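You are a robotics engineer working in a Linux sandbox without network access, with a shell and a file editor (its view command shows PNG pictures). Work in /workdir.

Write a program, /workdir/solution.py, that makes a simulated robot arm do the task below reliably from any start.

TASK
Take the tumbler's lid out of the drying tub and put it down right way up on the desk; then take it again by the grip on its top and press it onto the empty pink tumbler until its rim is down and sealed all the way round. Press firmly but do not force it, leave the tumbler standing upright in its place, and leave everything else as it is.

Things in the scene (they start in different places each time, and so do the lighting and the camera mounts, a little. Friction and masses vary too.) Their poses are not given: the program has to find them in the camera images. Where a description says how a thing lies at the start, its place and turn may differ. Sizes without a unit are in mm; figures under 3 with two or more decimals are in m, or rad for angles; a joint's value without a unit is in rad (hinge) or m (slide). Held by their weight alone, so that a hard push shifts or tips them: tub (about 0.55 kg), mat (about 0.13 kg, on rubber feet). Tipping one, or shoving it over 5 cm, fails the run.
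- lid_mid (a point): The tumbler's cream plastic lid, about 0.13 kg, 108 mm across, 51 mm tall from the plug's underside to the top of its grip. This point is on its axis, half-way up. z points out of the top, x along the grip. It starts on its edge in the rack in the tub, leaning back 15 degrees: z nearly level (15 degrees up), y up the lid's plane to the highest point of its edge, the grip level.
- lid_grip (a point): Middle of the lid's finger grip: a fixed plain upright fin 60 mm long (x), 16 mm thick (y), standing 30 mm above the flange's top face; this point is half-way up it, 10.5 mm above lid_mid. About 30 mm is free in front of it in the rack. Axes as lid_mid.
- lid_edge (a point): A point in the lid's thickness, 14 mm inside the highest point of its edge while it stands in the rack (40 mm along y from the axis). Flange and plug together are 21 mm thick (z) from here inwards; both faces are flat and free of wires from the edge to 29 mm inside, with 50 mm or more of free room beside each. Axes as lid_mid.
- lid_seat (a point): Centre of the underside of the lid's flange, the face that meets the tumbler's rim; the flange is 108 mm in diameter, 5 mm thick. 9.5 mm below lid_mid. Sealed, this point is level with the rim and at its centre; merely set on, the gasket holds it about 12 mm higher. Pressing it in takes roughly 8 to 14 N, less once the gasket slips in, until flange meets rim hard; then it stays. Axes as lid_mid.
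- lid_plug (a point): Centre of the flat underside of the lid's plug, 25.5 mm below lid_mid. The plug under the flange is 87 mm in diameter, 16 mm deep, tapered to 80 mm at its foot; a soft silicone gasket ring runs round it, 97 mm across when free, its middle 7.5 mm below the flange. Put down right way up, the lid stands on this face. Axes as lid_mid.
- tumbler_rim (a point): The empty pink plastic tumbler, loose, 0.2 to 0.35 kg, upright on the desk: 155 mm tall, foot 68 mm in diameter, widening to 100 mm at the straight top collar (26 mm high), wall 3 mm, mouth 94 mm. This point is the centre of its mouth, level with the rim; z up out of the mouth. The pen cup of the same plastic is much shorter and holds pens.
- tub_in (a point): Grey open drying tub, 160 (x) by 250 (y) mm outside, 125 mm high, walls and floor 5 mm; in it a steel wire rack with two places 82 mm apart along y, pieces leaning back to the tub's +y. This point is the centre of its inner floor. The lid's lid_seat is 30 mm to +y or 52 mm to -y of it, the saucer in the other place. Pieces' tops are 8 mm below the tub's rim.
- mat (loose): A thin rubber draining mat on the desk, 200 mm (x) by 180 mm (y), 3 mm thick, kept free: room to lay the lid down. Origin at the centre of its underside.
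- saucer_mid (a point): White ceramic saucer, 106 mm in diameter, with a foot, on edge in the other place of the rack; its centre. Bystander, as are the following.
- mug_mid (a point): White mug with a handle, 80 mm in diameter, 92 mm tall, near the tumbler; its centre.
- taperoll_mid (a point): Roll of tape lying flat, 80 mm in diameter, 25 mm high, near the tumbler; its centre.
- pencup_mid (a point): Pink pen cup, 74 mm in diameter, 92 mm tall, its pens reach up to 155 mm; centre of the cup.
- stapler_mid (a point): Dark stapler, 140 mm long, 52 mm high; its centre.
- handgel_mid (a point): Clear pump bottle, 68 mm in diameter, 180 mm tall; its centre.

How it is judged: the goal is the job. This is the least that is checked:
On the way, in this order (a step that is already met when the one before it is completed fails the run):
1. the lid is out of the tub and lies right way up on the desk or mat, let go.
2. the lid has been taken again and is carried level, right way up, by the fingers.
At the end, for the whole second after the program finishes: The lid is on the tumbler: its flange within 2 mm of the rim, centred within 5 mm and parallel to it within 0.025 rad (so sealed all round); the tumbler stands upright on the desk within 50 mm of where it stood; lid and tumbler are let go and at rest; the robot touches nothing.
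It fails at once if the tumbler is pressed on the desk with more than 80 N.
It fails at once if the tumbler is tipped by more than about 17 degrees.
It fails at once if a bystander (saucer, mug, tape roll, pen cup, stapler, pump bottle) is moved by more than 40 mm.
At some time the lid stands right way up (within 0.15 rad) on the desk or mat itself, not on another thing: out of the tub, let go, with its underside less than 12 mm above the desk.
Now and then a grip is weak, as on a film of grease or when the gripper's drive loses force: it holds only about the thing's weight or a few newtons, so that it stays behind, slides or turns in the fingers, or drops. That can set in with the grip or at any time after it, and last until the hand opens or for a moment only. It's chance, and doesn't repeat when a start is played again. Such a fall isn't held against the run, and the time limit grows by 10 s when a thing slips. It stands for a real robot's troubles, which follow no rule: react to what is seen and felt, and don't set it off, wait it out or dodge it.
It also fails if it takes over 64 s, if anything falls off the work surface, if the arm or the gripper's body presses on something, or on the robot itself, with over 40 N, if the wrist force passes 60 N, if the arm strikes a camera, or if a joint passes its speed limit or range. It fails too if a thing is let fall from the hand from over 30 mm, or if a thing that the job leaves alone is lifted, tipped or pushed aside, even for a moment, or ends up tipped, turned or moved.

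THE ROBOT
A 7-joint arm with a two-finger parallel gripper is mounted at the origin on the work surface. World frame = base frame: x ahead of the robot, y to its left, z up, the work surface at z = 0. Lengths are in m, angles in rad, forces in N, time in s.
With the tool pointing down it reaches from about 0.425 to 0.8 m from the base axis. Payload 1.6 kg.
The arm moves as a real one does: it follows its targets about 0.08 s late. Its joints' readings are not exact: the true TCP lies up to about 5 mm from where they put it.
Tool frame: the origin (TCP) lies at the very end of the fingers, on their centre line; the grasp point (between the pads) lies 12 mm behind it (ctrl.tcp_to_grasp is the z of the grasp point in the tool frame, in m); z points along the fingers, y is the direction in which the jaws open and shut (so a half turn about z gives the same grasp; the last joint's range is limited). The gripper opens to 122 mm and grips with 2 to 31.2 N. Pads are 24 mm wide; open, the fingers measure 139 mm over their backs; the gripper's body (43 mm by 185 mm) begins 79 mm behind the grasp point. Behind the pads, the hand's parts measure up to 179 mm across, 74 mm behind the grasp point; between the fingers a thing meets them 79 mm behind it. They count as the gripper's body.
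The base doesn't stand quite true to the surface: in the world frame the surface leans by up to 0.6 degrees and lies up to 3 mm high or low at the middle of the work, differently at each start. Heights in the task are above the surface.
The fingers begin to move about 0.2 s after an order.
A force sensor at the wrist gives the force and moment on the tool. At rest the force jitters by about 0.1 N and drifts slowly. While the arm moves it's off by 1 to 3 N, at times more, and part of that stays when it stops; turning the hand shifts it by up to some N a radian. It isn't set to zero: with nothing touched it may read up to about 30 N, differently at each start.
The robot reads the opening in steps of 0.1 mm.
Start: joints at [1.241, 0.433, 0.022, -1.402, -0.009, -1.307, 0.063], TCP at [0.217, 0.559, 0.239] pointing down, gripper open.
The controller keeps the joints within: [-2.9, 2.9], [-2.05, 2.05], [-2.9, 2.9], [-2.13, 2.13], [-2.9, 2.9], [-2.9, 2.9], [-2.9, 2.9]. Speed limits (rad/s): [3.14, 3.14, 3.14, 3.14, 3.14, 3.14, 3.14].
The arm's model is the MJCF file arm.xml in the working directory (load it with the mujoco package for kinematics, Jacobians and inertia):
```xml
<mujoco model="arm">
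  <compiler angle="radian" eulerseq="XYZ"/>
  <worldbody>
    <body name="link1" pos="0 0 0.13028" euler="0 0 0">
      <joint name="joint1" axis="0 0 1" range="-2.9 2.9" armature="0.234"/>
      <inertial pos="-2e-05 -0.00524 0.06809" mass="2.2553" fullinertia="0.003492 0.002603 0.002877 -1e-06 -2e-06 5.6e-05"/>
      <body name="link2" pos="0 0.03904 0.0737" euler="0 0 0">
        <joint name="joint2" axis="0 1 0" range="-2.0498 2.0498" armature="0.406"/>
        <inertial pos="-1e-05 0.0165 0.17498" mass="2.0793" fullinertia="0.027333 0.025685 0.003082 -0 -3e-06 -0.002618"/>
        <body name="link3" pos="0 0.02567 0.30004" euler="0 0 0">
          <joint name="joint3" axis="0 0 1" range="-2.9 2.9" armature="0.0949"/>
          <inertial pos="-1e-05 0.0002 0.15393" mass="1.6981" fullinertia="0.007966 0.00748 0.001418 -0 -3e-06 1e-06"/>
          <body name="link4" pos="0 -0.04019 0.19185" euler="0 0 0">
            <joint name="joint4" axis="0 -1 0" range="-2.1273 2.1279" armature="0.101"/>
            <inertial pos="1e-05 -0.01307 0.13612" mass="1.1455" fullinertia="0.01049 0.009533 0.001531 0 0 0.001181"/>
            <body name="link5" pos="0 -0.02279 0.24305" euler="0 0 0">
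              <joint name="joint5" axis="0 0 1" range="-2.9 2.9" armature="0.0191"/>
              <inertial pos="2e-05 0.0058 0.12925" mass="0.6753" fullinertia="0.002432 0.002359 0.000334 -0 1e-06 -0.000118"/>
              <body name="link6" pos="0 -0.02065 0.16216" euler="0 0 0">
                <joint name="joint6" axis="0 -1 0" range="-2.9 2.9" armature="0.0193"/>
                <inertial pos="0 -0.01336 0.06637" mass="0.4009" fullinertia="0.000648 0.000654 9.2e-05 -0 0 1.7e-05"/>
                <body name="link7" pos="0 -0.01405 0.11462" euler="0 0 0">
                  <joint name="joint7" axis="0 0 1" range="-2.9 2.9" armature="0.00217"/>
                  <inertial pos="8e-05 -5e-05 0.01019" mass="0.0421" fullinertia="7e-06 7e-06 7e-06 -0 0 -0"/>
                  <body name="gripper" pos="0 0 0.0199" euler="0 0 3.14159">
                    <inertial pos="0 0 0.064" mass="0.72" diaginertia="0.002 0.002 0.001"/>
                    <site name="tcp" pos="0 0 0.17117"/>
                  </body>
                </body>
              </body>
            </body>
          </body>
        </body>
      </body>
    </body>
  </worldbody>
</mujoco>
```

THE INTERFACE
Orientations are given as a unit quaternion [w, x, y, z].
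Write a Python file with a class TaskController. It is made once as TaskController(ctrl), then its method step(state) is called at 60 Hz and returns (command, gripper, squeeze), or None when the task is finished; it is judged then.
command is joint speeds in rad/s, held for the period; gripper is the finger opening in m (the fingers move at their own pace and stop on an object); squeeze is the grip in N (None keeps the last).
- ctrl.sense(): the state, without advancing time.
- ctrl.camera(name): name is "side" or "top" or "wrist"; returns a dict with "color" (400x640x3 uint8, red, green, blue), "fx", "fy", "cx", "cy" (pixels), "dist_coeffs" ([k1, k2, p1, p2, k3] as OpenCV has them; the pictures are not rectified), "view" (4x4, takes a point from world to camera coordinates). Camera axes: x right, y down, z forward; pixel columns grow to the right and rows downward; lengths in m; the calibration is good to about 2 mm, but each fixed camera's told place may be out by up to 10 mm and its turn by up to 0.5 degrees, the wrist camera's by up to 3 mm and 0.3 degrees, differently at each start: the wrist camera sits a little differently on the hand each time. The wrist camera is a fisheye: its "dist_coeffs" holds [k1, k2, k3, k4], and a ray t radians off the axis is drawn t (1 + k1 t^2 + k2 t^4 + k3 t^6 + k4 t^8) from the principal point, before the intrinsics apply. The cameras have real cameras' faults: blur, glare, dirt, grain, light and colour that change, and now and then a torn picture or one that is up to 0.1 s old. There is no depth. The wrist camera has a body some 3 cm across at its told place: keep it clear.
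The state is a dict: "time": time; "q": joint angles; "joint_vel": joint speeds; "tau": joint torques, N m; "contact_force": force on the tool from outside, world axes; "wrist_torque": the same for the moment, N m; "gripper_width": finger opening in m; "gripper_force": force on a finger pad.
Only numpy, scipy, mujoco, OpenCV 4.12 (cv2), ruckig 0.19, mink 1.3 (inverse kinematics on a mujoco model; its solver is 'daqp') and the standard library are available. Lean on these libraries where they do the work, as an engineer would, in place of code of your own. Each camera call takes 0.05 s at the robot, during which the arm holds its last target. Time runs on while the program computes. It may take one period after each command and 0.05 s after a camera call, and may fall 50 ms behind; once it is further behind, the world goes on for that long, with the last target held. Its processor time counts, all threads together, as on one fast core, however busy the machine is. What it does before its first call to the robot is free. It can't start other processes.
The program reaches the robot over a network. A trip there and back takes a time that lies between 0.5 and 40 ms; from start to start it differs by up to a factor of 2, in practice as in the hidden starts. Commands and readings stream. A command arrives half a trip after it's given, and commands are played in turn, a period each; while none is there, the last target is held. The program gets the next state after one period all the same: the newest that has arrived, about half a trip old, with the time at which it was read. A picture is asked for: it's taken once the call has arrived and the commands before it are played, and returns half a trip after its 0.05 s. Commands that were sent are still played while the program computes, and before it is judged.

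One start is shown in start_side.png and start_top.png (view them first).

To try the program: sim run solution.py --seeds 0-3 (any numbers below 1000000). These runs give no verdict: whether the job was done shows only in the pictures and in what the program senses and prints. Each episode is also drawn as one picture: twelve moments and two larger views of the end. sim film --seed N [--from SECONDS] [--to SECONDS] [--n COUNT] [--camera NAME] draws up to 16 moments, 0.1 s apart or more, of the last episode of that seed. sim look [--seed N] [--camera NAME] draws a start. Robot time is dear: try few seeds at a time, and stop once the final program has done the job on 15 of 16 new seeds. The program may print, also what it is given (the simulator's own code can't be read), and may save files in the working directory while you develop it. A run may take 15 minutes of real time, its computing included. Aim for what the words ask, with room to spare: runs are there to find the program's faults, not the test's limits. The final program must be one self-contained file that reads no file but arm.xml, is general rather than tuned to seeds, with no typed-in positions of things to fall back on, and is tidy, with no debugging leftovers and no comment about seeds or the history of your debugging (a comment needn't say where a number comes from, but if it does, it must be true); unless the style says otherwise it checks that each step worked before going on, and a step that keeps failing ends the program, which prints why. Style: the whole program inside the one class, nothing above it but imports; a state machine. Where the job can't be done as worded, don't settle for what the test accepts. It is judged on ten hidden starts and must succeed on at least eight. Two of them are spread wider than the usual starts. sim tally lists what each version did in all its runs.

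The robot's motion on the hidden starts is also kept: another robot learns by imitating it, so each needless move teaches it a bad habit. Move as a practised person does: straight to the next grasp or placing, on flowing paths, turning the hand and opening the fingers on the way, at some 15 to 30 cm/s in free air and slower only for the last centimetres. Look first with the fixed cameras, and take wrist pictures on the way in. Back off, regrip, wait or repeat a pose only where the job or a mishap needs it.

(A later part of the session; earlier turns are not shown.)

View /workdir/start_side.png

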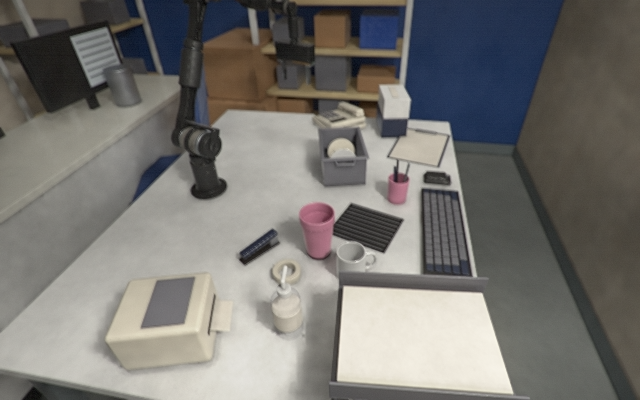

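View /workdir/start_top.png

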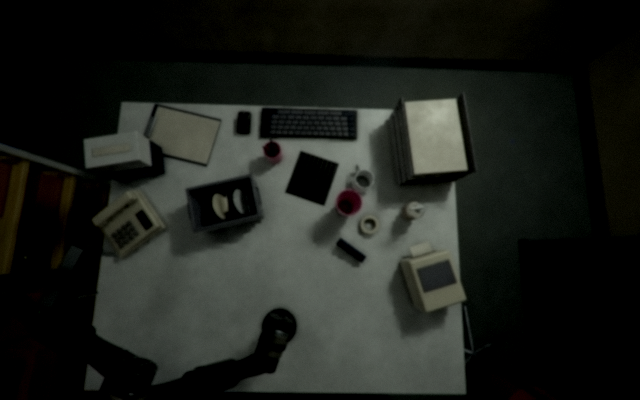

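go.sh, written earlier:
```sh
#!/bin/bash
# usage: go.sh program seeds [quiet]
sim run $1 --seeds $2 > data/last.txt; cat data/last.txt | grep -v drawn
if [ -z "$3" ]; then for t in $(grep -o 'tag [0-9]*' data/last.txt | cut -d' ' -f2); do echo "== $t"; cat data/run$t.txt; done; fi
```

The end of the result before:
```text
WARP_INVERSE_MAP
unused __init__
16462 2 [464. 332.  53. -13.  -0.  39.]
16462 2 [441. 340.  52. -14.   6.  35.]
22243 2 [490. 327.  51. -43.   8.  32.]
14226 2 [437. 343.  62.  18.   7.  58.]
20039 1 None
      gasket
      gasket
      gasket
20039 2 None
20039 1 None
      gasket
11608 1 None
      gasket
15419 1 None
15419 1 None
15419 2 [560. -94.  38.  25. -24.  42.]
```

```bash
cd /workdir && sim run solution.py --seeds 100-103
```

```text
seed 100: ran (18.14 s, 0.25 s of it while the program computed)
  peaks (forces smoothed over 0.04 s; joint_speed as a share of its limit): {'wrist_N': 27.66, 'joint_speed': 0.43}
  printed:
    Done: the lid is sealed.
seed 101: ran (17.53 s, 0.26 s of it while the program computed)
  peaks (forces smoothed over 0.04 s; joint_speed as a share of its limit): {'wrist_N': 28.26, 'joint_speed': 0.36}
  printed:
    Done: the lid is sealed.
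seed 102: ran (18.63 s, 0.26 s of it while the program computed)
  peaks (forces smoothed over 0.04 s; joint_speed as a share of its limit): {'wrist_N': 26.11, 'joint_speed': 0.43}
  printed:
    Done: the lid is sealed.
seed 103: ran (18.95 s, 0.26 s of it while the program computed)
  peaks (forces smoothed over 0.04 s; joint_speed as a share of its limit): {'wrist_N': 27.14, 'joint_speed': 0.43}
  printed:
    Done: the lid is sealed.
seed 100 drawn, picture: /workdir/pics/film_69_100.png
seed 101 drawn, picture: /workdir/pics/film_69_101.png
seed 102 drawn, picture: /workdir/pics/film_69_102.png
seed 103 drawn, picture: /workdir/pics/film_69_103.png
4 run
```

View /workdir/pics/film_69_100.png

View /workdir/pics/film_69_103.png

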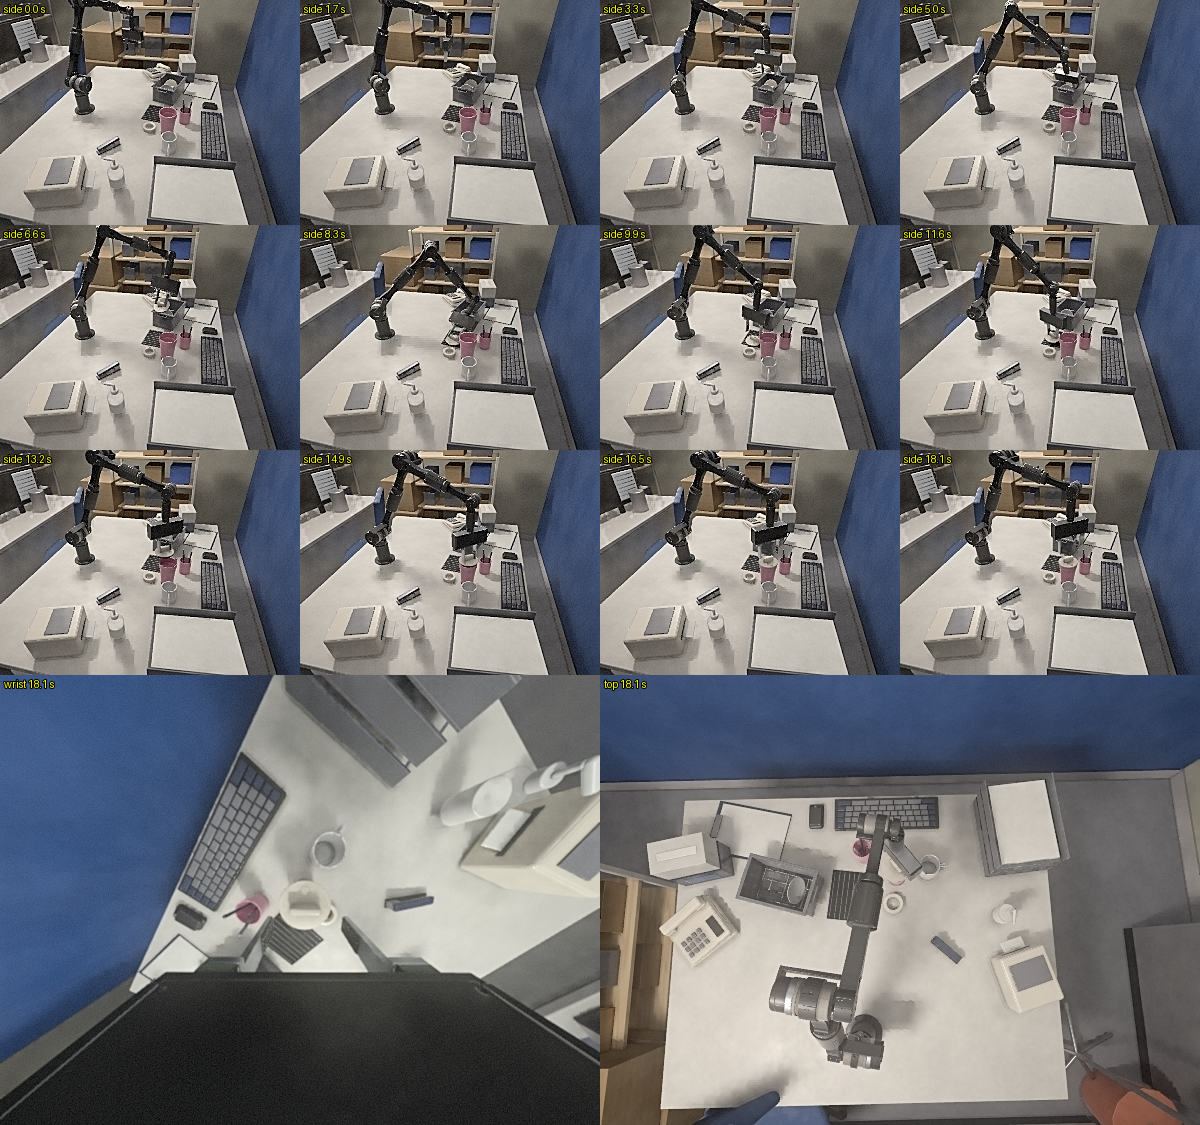

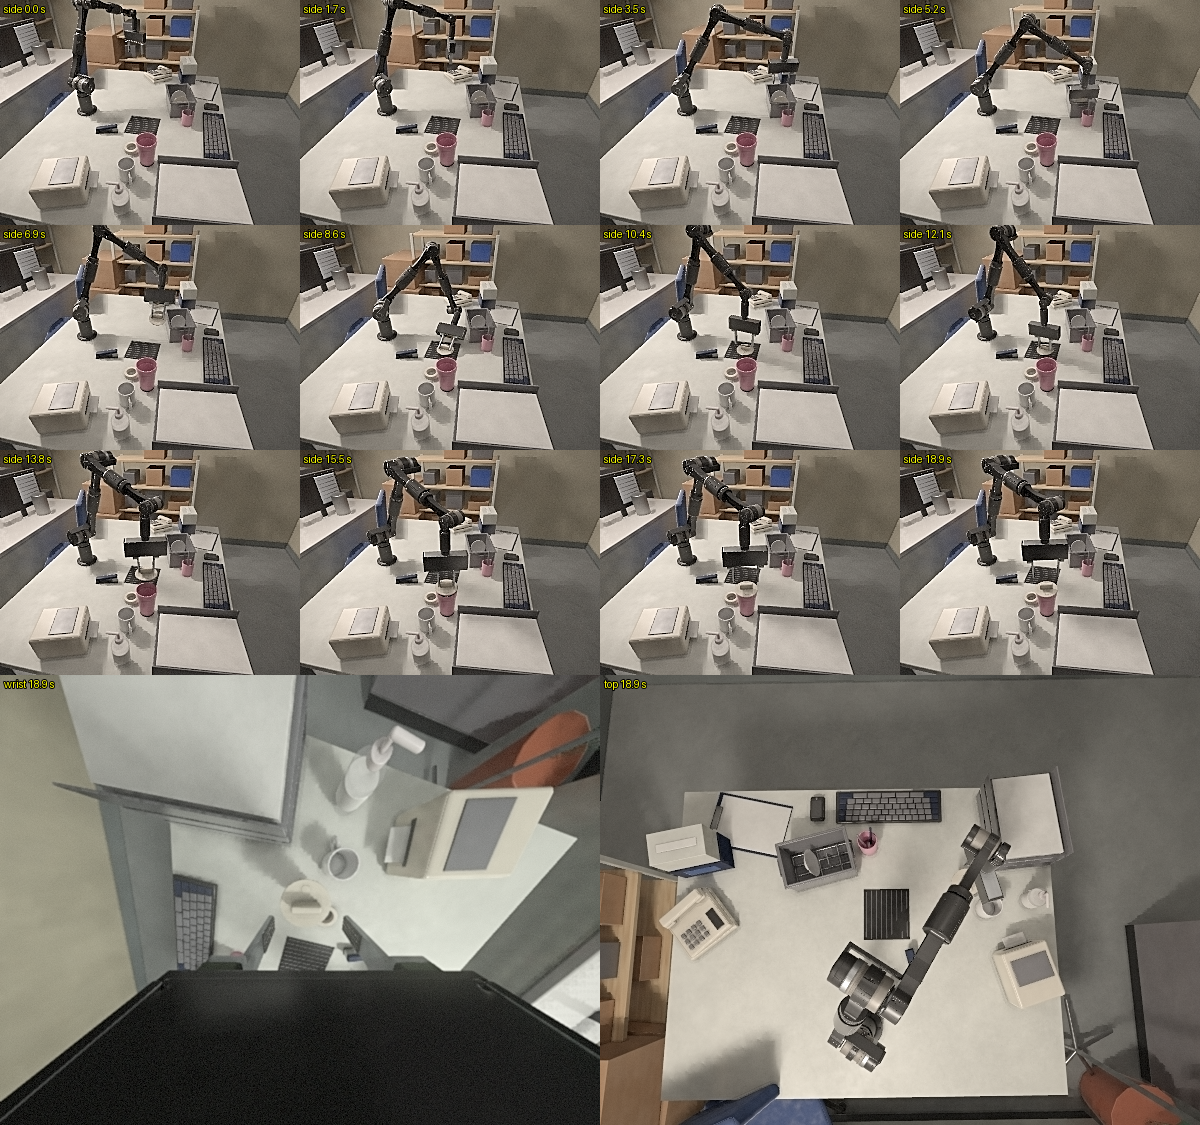

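```bash
cd /workdir && sim run solution.py --seeds 104-109 | grep -v drawn
```

```text
seed 104: ran (18.57 s, 0.27 s of it while the program computed)
  peaks (forces smoothed over 0.04 s; joint_speed as a share of its limit): {'wrist_N': 26.1, 'joint_speed': 0.43}
  printed:
    Done: the lid is sealed.
seed 105: ran (18.59 s, 0.27 s of it while the program computed)
  peaks (forces smoothed over 0.04 s; joint_speed as a share of its limit): {'wrist_N': 28.72, 'joint_speed': 0.43}
  printed:
    Done: the lid is sealed.
seed 106: ran (18.13 s, 0.28 s of it while the program computed)
  peaks (forces smoothed over 0.04 s; joint_speed as a share of its limit): {'wrist_N': 30.01, 'joint_speed': 0.45}
  printed:
    Done: the lid is sealed.
seed 107: ran (17.57 s, 0.24 s of it while the program computed)
  peaks (forces smoothed over 0.04 s; joint_speed as a share of its limit): {'wrist_N': 28.61, 'joint_speed': 0.42}
  printed:
    Done: the lid is sealed.
seed 108: ran (17.97 s, 0.27 s of it while the program computed)
  peaks (forces smoothed over 0.04 s; joint_speed as a share of its limit): {'wrist_N': 27.36, 'joint_speed': 0.44}
  printed:
    Done: the lid is sealed.
seed 109: ran (18.17 s, 0.26 s of it while the program computed)
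  peaks (forces smoothed over 0.04 s; joint_speed as a share of its limit): {'wrist_N': 28.12, 'joint_speed': 0.45}
  printed:
    Done: the lid is sealed.
6 run
```

```bash
cd /workdir && sim run solution.py --seeds 110-115 | grep -v drawn; sim tally | tail -30; ls pics | tail -20
```

```text
seed 110: ran (17.26 s, 0.25 s of it while the program computed)
  peaks (forces smoothed over 0.04 s; joint_speed as a share of its limit): {'wrist_N': 29.77, 'joint_speed': 0.46}
  printed:
    Done: the lid is sealed.
seed 111: ran (18.32 s, 0.24 s of it while the program computed)
  peaks (forces smoothed over 0.04 s; joint_speed as a share of its limit): {'wrist_N': 28.17, 'joint_speed': 0.43}
  printed:
    Done: the lid is sealed.
seed 112: ran (17.77 s, 0.24 s of it while the program computed)
  peaks (forces smoothed over 0.04 s; joint_speed as a share of its limit): {'wrist_N': 27.32, 'joint_speed': 0.4}
  printed:
    Done: the lid is sealed.
seed 113: ran (18.2 s, 0.26 s of it while the program computed)
  peaks (forces smoothed over 0.04 s; joint_speed as a share of its limit): {'wrist_N': 28.98, 'joint_speed': 0.44}
  printed:
    Done: the lid is sealed.
seed 114: ran (17.96 s, 0.25 s of it while the program computed)
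  peaks (forces smoothed over 0.04 s; joint_speed as a share of its limit): {'wrist_N': 27.45, 'joint_speed': 0.43}
  printed:
    Done: the lid is sealed.
seed 115: ran (17.77 s, 0.23 s of it while the program computed)
  peaks (forces smoothed over 0.04 s; joint_speed as a share of its limit): {'wrist_N': 28.3, 'joint_speed': 0.44}
  printed:
    Done: the lid is sealed.
6 run
version 1, dev/dump.py: 12 runs, on seeds 0-11; peak wrist force 2 N, highest fall 0 mm, largest shift of a thing to be left alone 0 mm
version 2, dev/probe.py: 4 runs, on seeds 0,2,4,8; peak wrist force 3 N, highest fall 0 mm, largest shift of a thing to be left alone 0 mm
version 3, dev/rec.py: 1 runs, on seeds 4; peak wrist force 38 N, highest fall 0 mm, largest shift of a thing to be left alone 2 mm
version 4, dev/rec.py: 1 runs, on seeds 4; peak wrist force 23 N, highest fall 1 mm, largest shift of a thing to be left alone 4 mm
version 5, dev/rec.py: 16 runs, on seeds 0-3,5-16; peak wrist force 29 N, highest fall 11 mm, largest shift of a thing to be left alone 6 mm
version 6, dev/rec.py: 4 runs, on seeds 6,8,10,13; peak wrist force 31 N, highest fall 0 mm, largest shift of a thing to be left alone 12 mm
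version 7, dev/drop.py: 19 runs, on seeds 20-27; peak wrist force 29 N, highest fall 136 mm, largest shift of a thing to be left alone 83 mm
version 8, dev/rec.py: 8 runs, on seeds 30-37; peak wrist force 28 N, highest fall 0 mm, largest shift of a thing to be left alone 5 mm
version 9, solution.py as it stands: 16 runs, on seeds 100-115; peak wrist force 30 N, highest fall 1 mm, largest shift of a thing to be left alone 6 mm
film_69_103.png
film_75_104.png
film_75_105.png
film_75_106.png
film_75_107.png
film_75_108.png
film_75_109.png
film_81_110.png
film_81_111.png
film_81_112.png
film_81_113.png
film_81_114.png
film_81_115.png
look_1.png
look_2.png
look_3.png
look_4.png
look_5.png
look_6.png
part_0_4.png
```

```bash
cd /workdir && sim --help; sim tally --help; sim film --help; sim film --seed 100 --camera top --n 2; python -c "
import cv2,glob,os
f=max(glob.glob('pics/*'),key=os.path.getmtime);print(f,cv2.imread(f).shape)"
```

```text
usage: sim [-h] {run,look,film,tally} ...

positional arguments:
  {run,look,film,tally}

options:
  -h, --help            show this help message and exit
usage: sim tally [-h] [program]

positional arguments:
  program

options:
  -h, --help  show this help message and exit
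usage: sim film [-h] [--seed SEED] [--from START] [--to STOP] [--n N]
                [--camera CAMERA]

options:
  -h, --help       show this help message and exit
  --seed SEED
  --from START
  --to STOP
  --n N
  --camera CAMERA
picture: /workdir/pics/part_1_100.png
pics/part_1_100.png (450, 1200, 3)
```

```bash
cd /workdir && for s in $(seq 100 115); do sim film --seed $s --camera top --n 2; done | awk '{print $2}' > /tmp/tops.txt; cat > /tmp/d.py <<'E'
import cv2,numpy as np
o=[]
for f in open('/tmp/tops.txt').read().split():
    im=cv2.imread(f);a,b=im[:,:600],im[:,600:]
    a,b=[cv2.cvtColor(x,cv2.COLOR_BGR2GRAY).astype(np.float32)[100:290,110:370] for x in (a,b)]
    b*=np.median(a)/np.median(b)
    c=np.dstack([a,a,b]).clip(0,255).astype(np.uint8)
    c=cv2.resize(c,None,fx=1.85,fy=1.85,interpolation=cv2.INTER_CUBIC);cv2.putText(c,f[-7:-4],(3,15),0,.6,(0,255,255));o.append(c)
cv2.imwrite('m.png',np.vstack([np.hstack(o[i:i+4]) for i in range(0,16,4)]))
E
python /tmp/d.py
```

View /workdir/m.png

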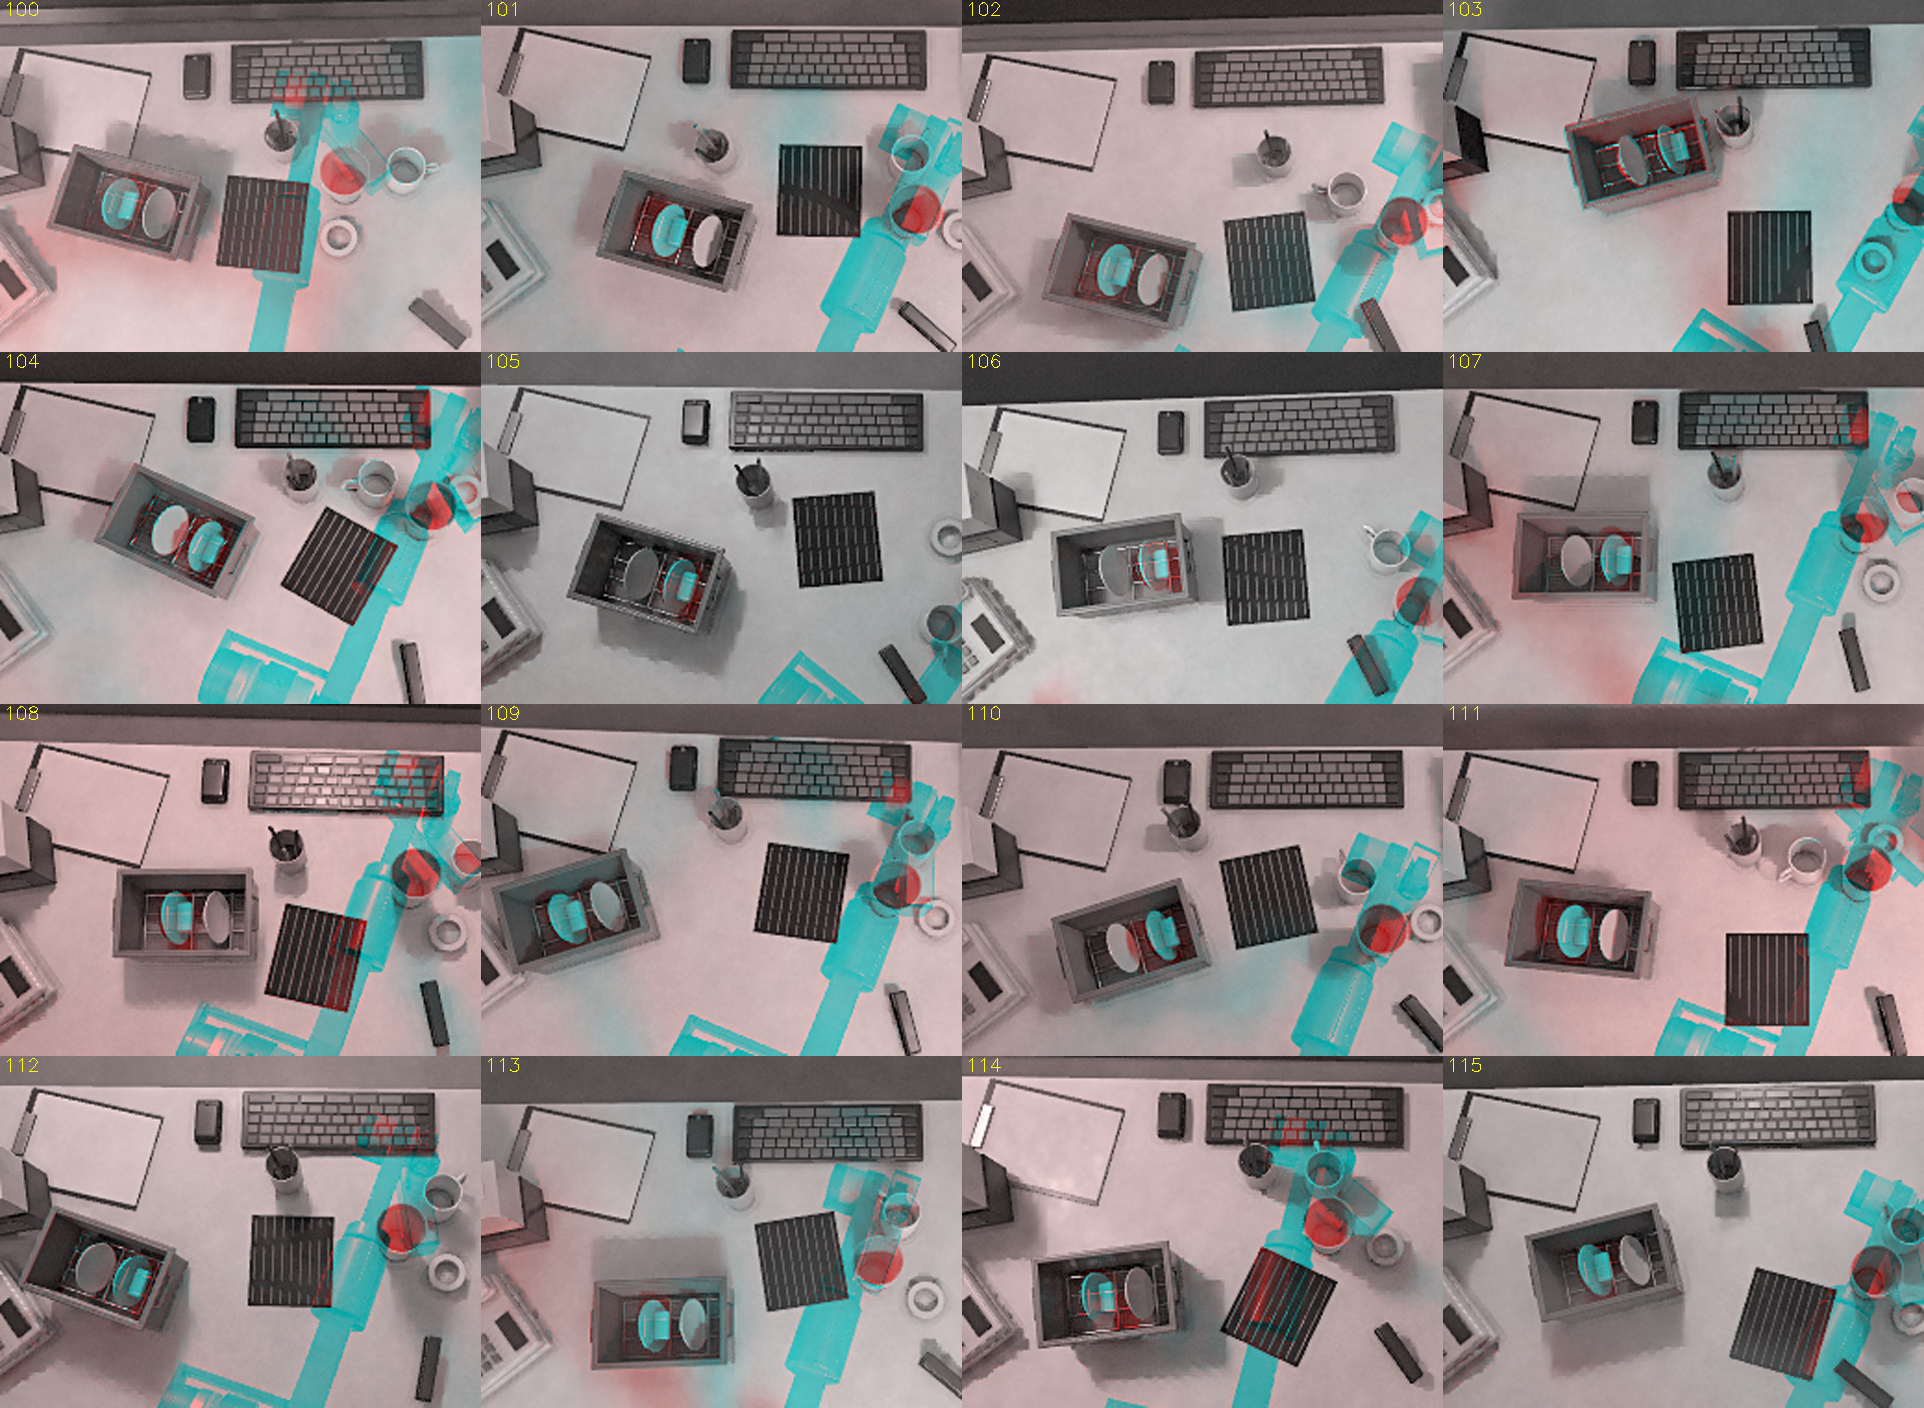

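```bash
cd /workdir && cat > /tmp/d2.py <<'E'
import cv2,numpy as np
for f in open('/tmp/tops.txt').read().split():
    im=cv2.imread(f);a,b=[cv2.cvtColor(x,cv2.COLOR_BGR2GRAY).astype(np.float32) for x in (im[:,:600],im[:,600:])]
    g=lambda x:np.log(cv2.GaussianBlur(x,(0,0),.7)+10)-np.log(cv2.GaussianBlur(x,(0,0),3)+10)
    n=lambda x:np.uint8(np.clip(128+300*g(x),0,255))
    A,B=n(a),n(b)
    p=cv2.goodFeaturesToTrack(A[100:290,110:330],250,.03,4)+(110,100);p=np.float32(p)
    q,st,e=cv2.calcOpticalFlowPyrLK(A,B,p,None,winSize=(11,11),maxLevel=1)
    ok=(st[:,0]>0)&(e[:,0]<9);d=np.linalg.norm((q-p)[ok,0],axis=1)
    print(f[-7:-4],ok.sum(),np.round(np.percentile(d,(50,75,90,97)),2),(d>.4).sum(),np.round(np.median(p[ok,0][d>.4],axis=0)) if (d>.4).any() else '')
E
python /tmp/d2.py; dev/go.sh dev/rec.py 103; sim film --seed 103 --camera wrist --from 4 --to 7 --n 16
```

```text
100 140 [0.03 0.11 0.27 0.44] 6 [203. 214.]
101 178 [0.03 0.08 0.21 0.32] 5 [297. 208.]
102 181 [0.01 0.05 0.26 0.68] 15 [228. 240.]
103 148 [0.04 0.07 0.19 0.51] 7 [281. 216.]
104 133 [0.04 0.09 0.16 0.54] 5 [232. 189.]
105 211 [0.02 0.05 0.17 0.27] 0 
106 220 [0.01 0.02 0.05 0.15] 0 
107 171 [0.03 0.1  0.2  0.34] 3 [137. 243.]
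108 133 [0.02 0.05 0.17 0.59] 5 [257. 238.]
109 153 [0.04 0.08 0.13 0.17] 1 [285. 193.]
110 182 [0.01 0.03 0.07 0.15] 2 [228. 242.]
111 137 [0.03 0.06 0.26 0.6 ] 6 [267. 230.]
112 155 [0.02 0.11 0.33 0.53] 12 [138. 207.]
113 155 [0.05 0.09 0.18 0.4 ] 5 [170. 218.]
114 142 [0.02 0.04 0.1  0.2 ] 3 [148. 247.]
115 152 [0.01 0.03 0.08 0.19] 1 [287. 266.]
seed 103: ran (18.96 s, 0.27 s of it while the program computed)
  peaks (forces smoothed over 0.04 s; joint_speed as a share of its limit): {'wrist_N': 27.28, 'joint_speed': 0.43}
  printed:
    Done: the lid is sealed.
    tag 8416 t 17.6583
1 run
== 8416
0.00 -> survey 
   0.58 pic5 _pad_edges 0.81 [217.6 558.6 249.   68.7  -0.1   0.3] hand: 
0.58 -> reach 
   3.29 pic6 _rack_edges 0.64 [627.9 165.5  -9.   14.3   0.    0. ] hand: 
   3.38 pic7 _rack_edges 0.63 [627.5 166.1  -9.7  14.4   0.    0. ] hand: 
   3.38 pic7 _fin_edges 0.19 [620.2 195.   53.8  14.4   0.   75. ] hand: 
   yellow -0.058
   3.38 pic7 _fin_edges 0.48 [640.5 115.2  53.8  14.4   0.   75. ] hand: 
   yellow 0.063
3.38 -> take 
5.12 -> carry 
7.89 -> lay (array([ 442. , -106. ,   12.3,  -10. ,    0. ,    0. ]), 0.0, array([22.9]))
   7.97 pic8 _lid_edges 0.30 [ 443.4 -101.1   37.9   -9.3    0.3    0.1] hand: [-22.3  -2.9  -9.2  91.2   0.2  62.8]
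   8.01 pic8 _lid_edges 0.50 [ 446.7 -101.9   38.   -10.2   -1.9   -5.5] hand: [-22.1   0.6  -9.4  88.8  -0.   57.3]
10.84 -> regrasp 
   10.93 pic9 _lid_edges 0.67 [ 442.  -103.3   17.7   -9.7   -0.1    0.4] hand: [ -2.1  -0.1 -54.8  91.4   0.1   0.2]
11.89 -> bring 
   13.68 pic10 _rim_edges 0.50 [ 513.3 -374.   151.5    0.     0.     0. ] hand: 
   13.76 pic11 _rim_edges 0.48 [ 513.4 -373.8  151.4    0.     0.     0. ] hand: 
   13.79 pic11 _lid_edges 0.54 [ 500.6 -314.7  203.8   14.6   -0.1    0.1] hand: [  0.    0.2 -19.5  89.7  -0.    0. ]
   13.82 pic11 _lid_edges 0.58 [ 500.6 -314.   201.5   13.7    0.     2.4] hand: [ -0.6   0.4 -21.8  88.7   0.1   2.3]
14.59 -> press 
16.86 -> inspect 
   17.59 pic12 _lid_edges 0.46 [ 514.  -373.6  151.9   13.7    1.    -0.7] hand: [ -1.3   2.5 -81.7  88.8   1.   -0.7]
17.66 -> done 
picture: /workdir/pics/part_18_103.png
```

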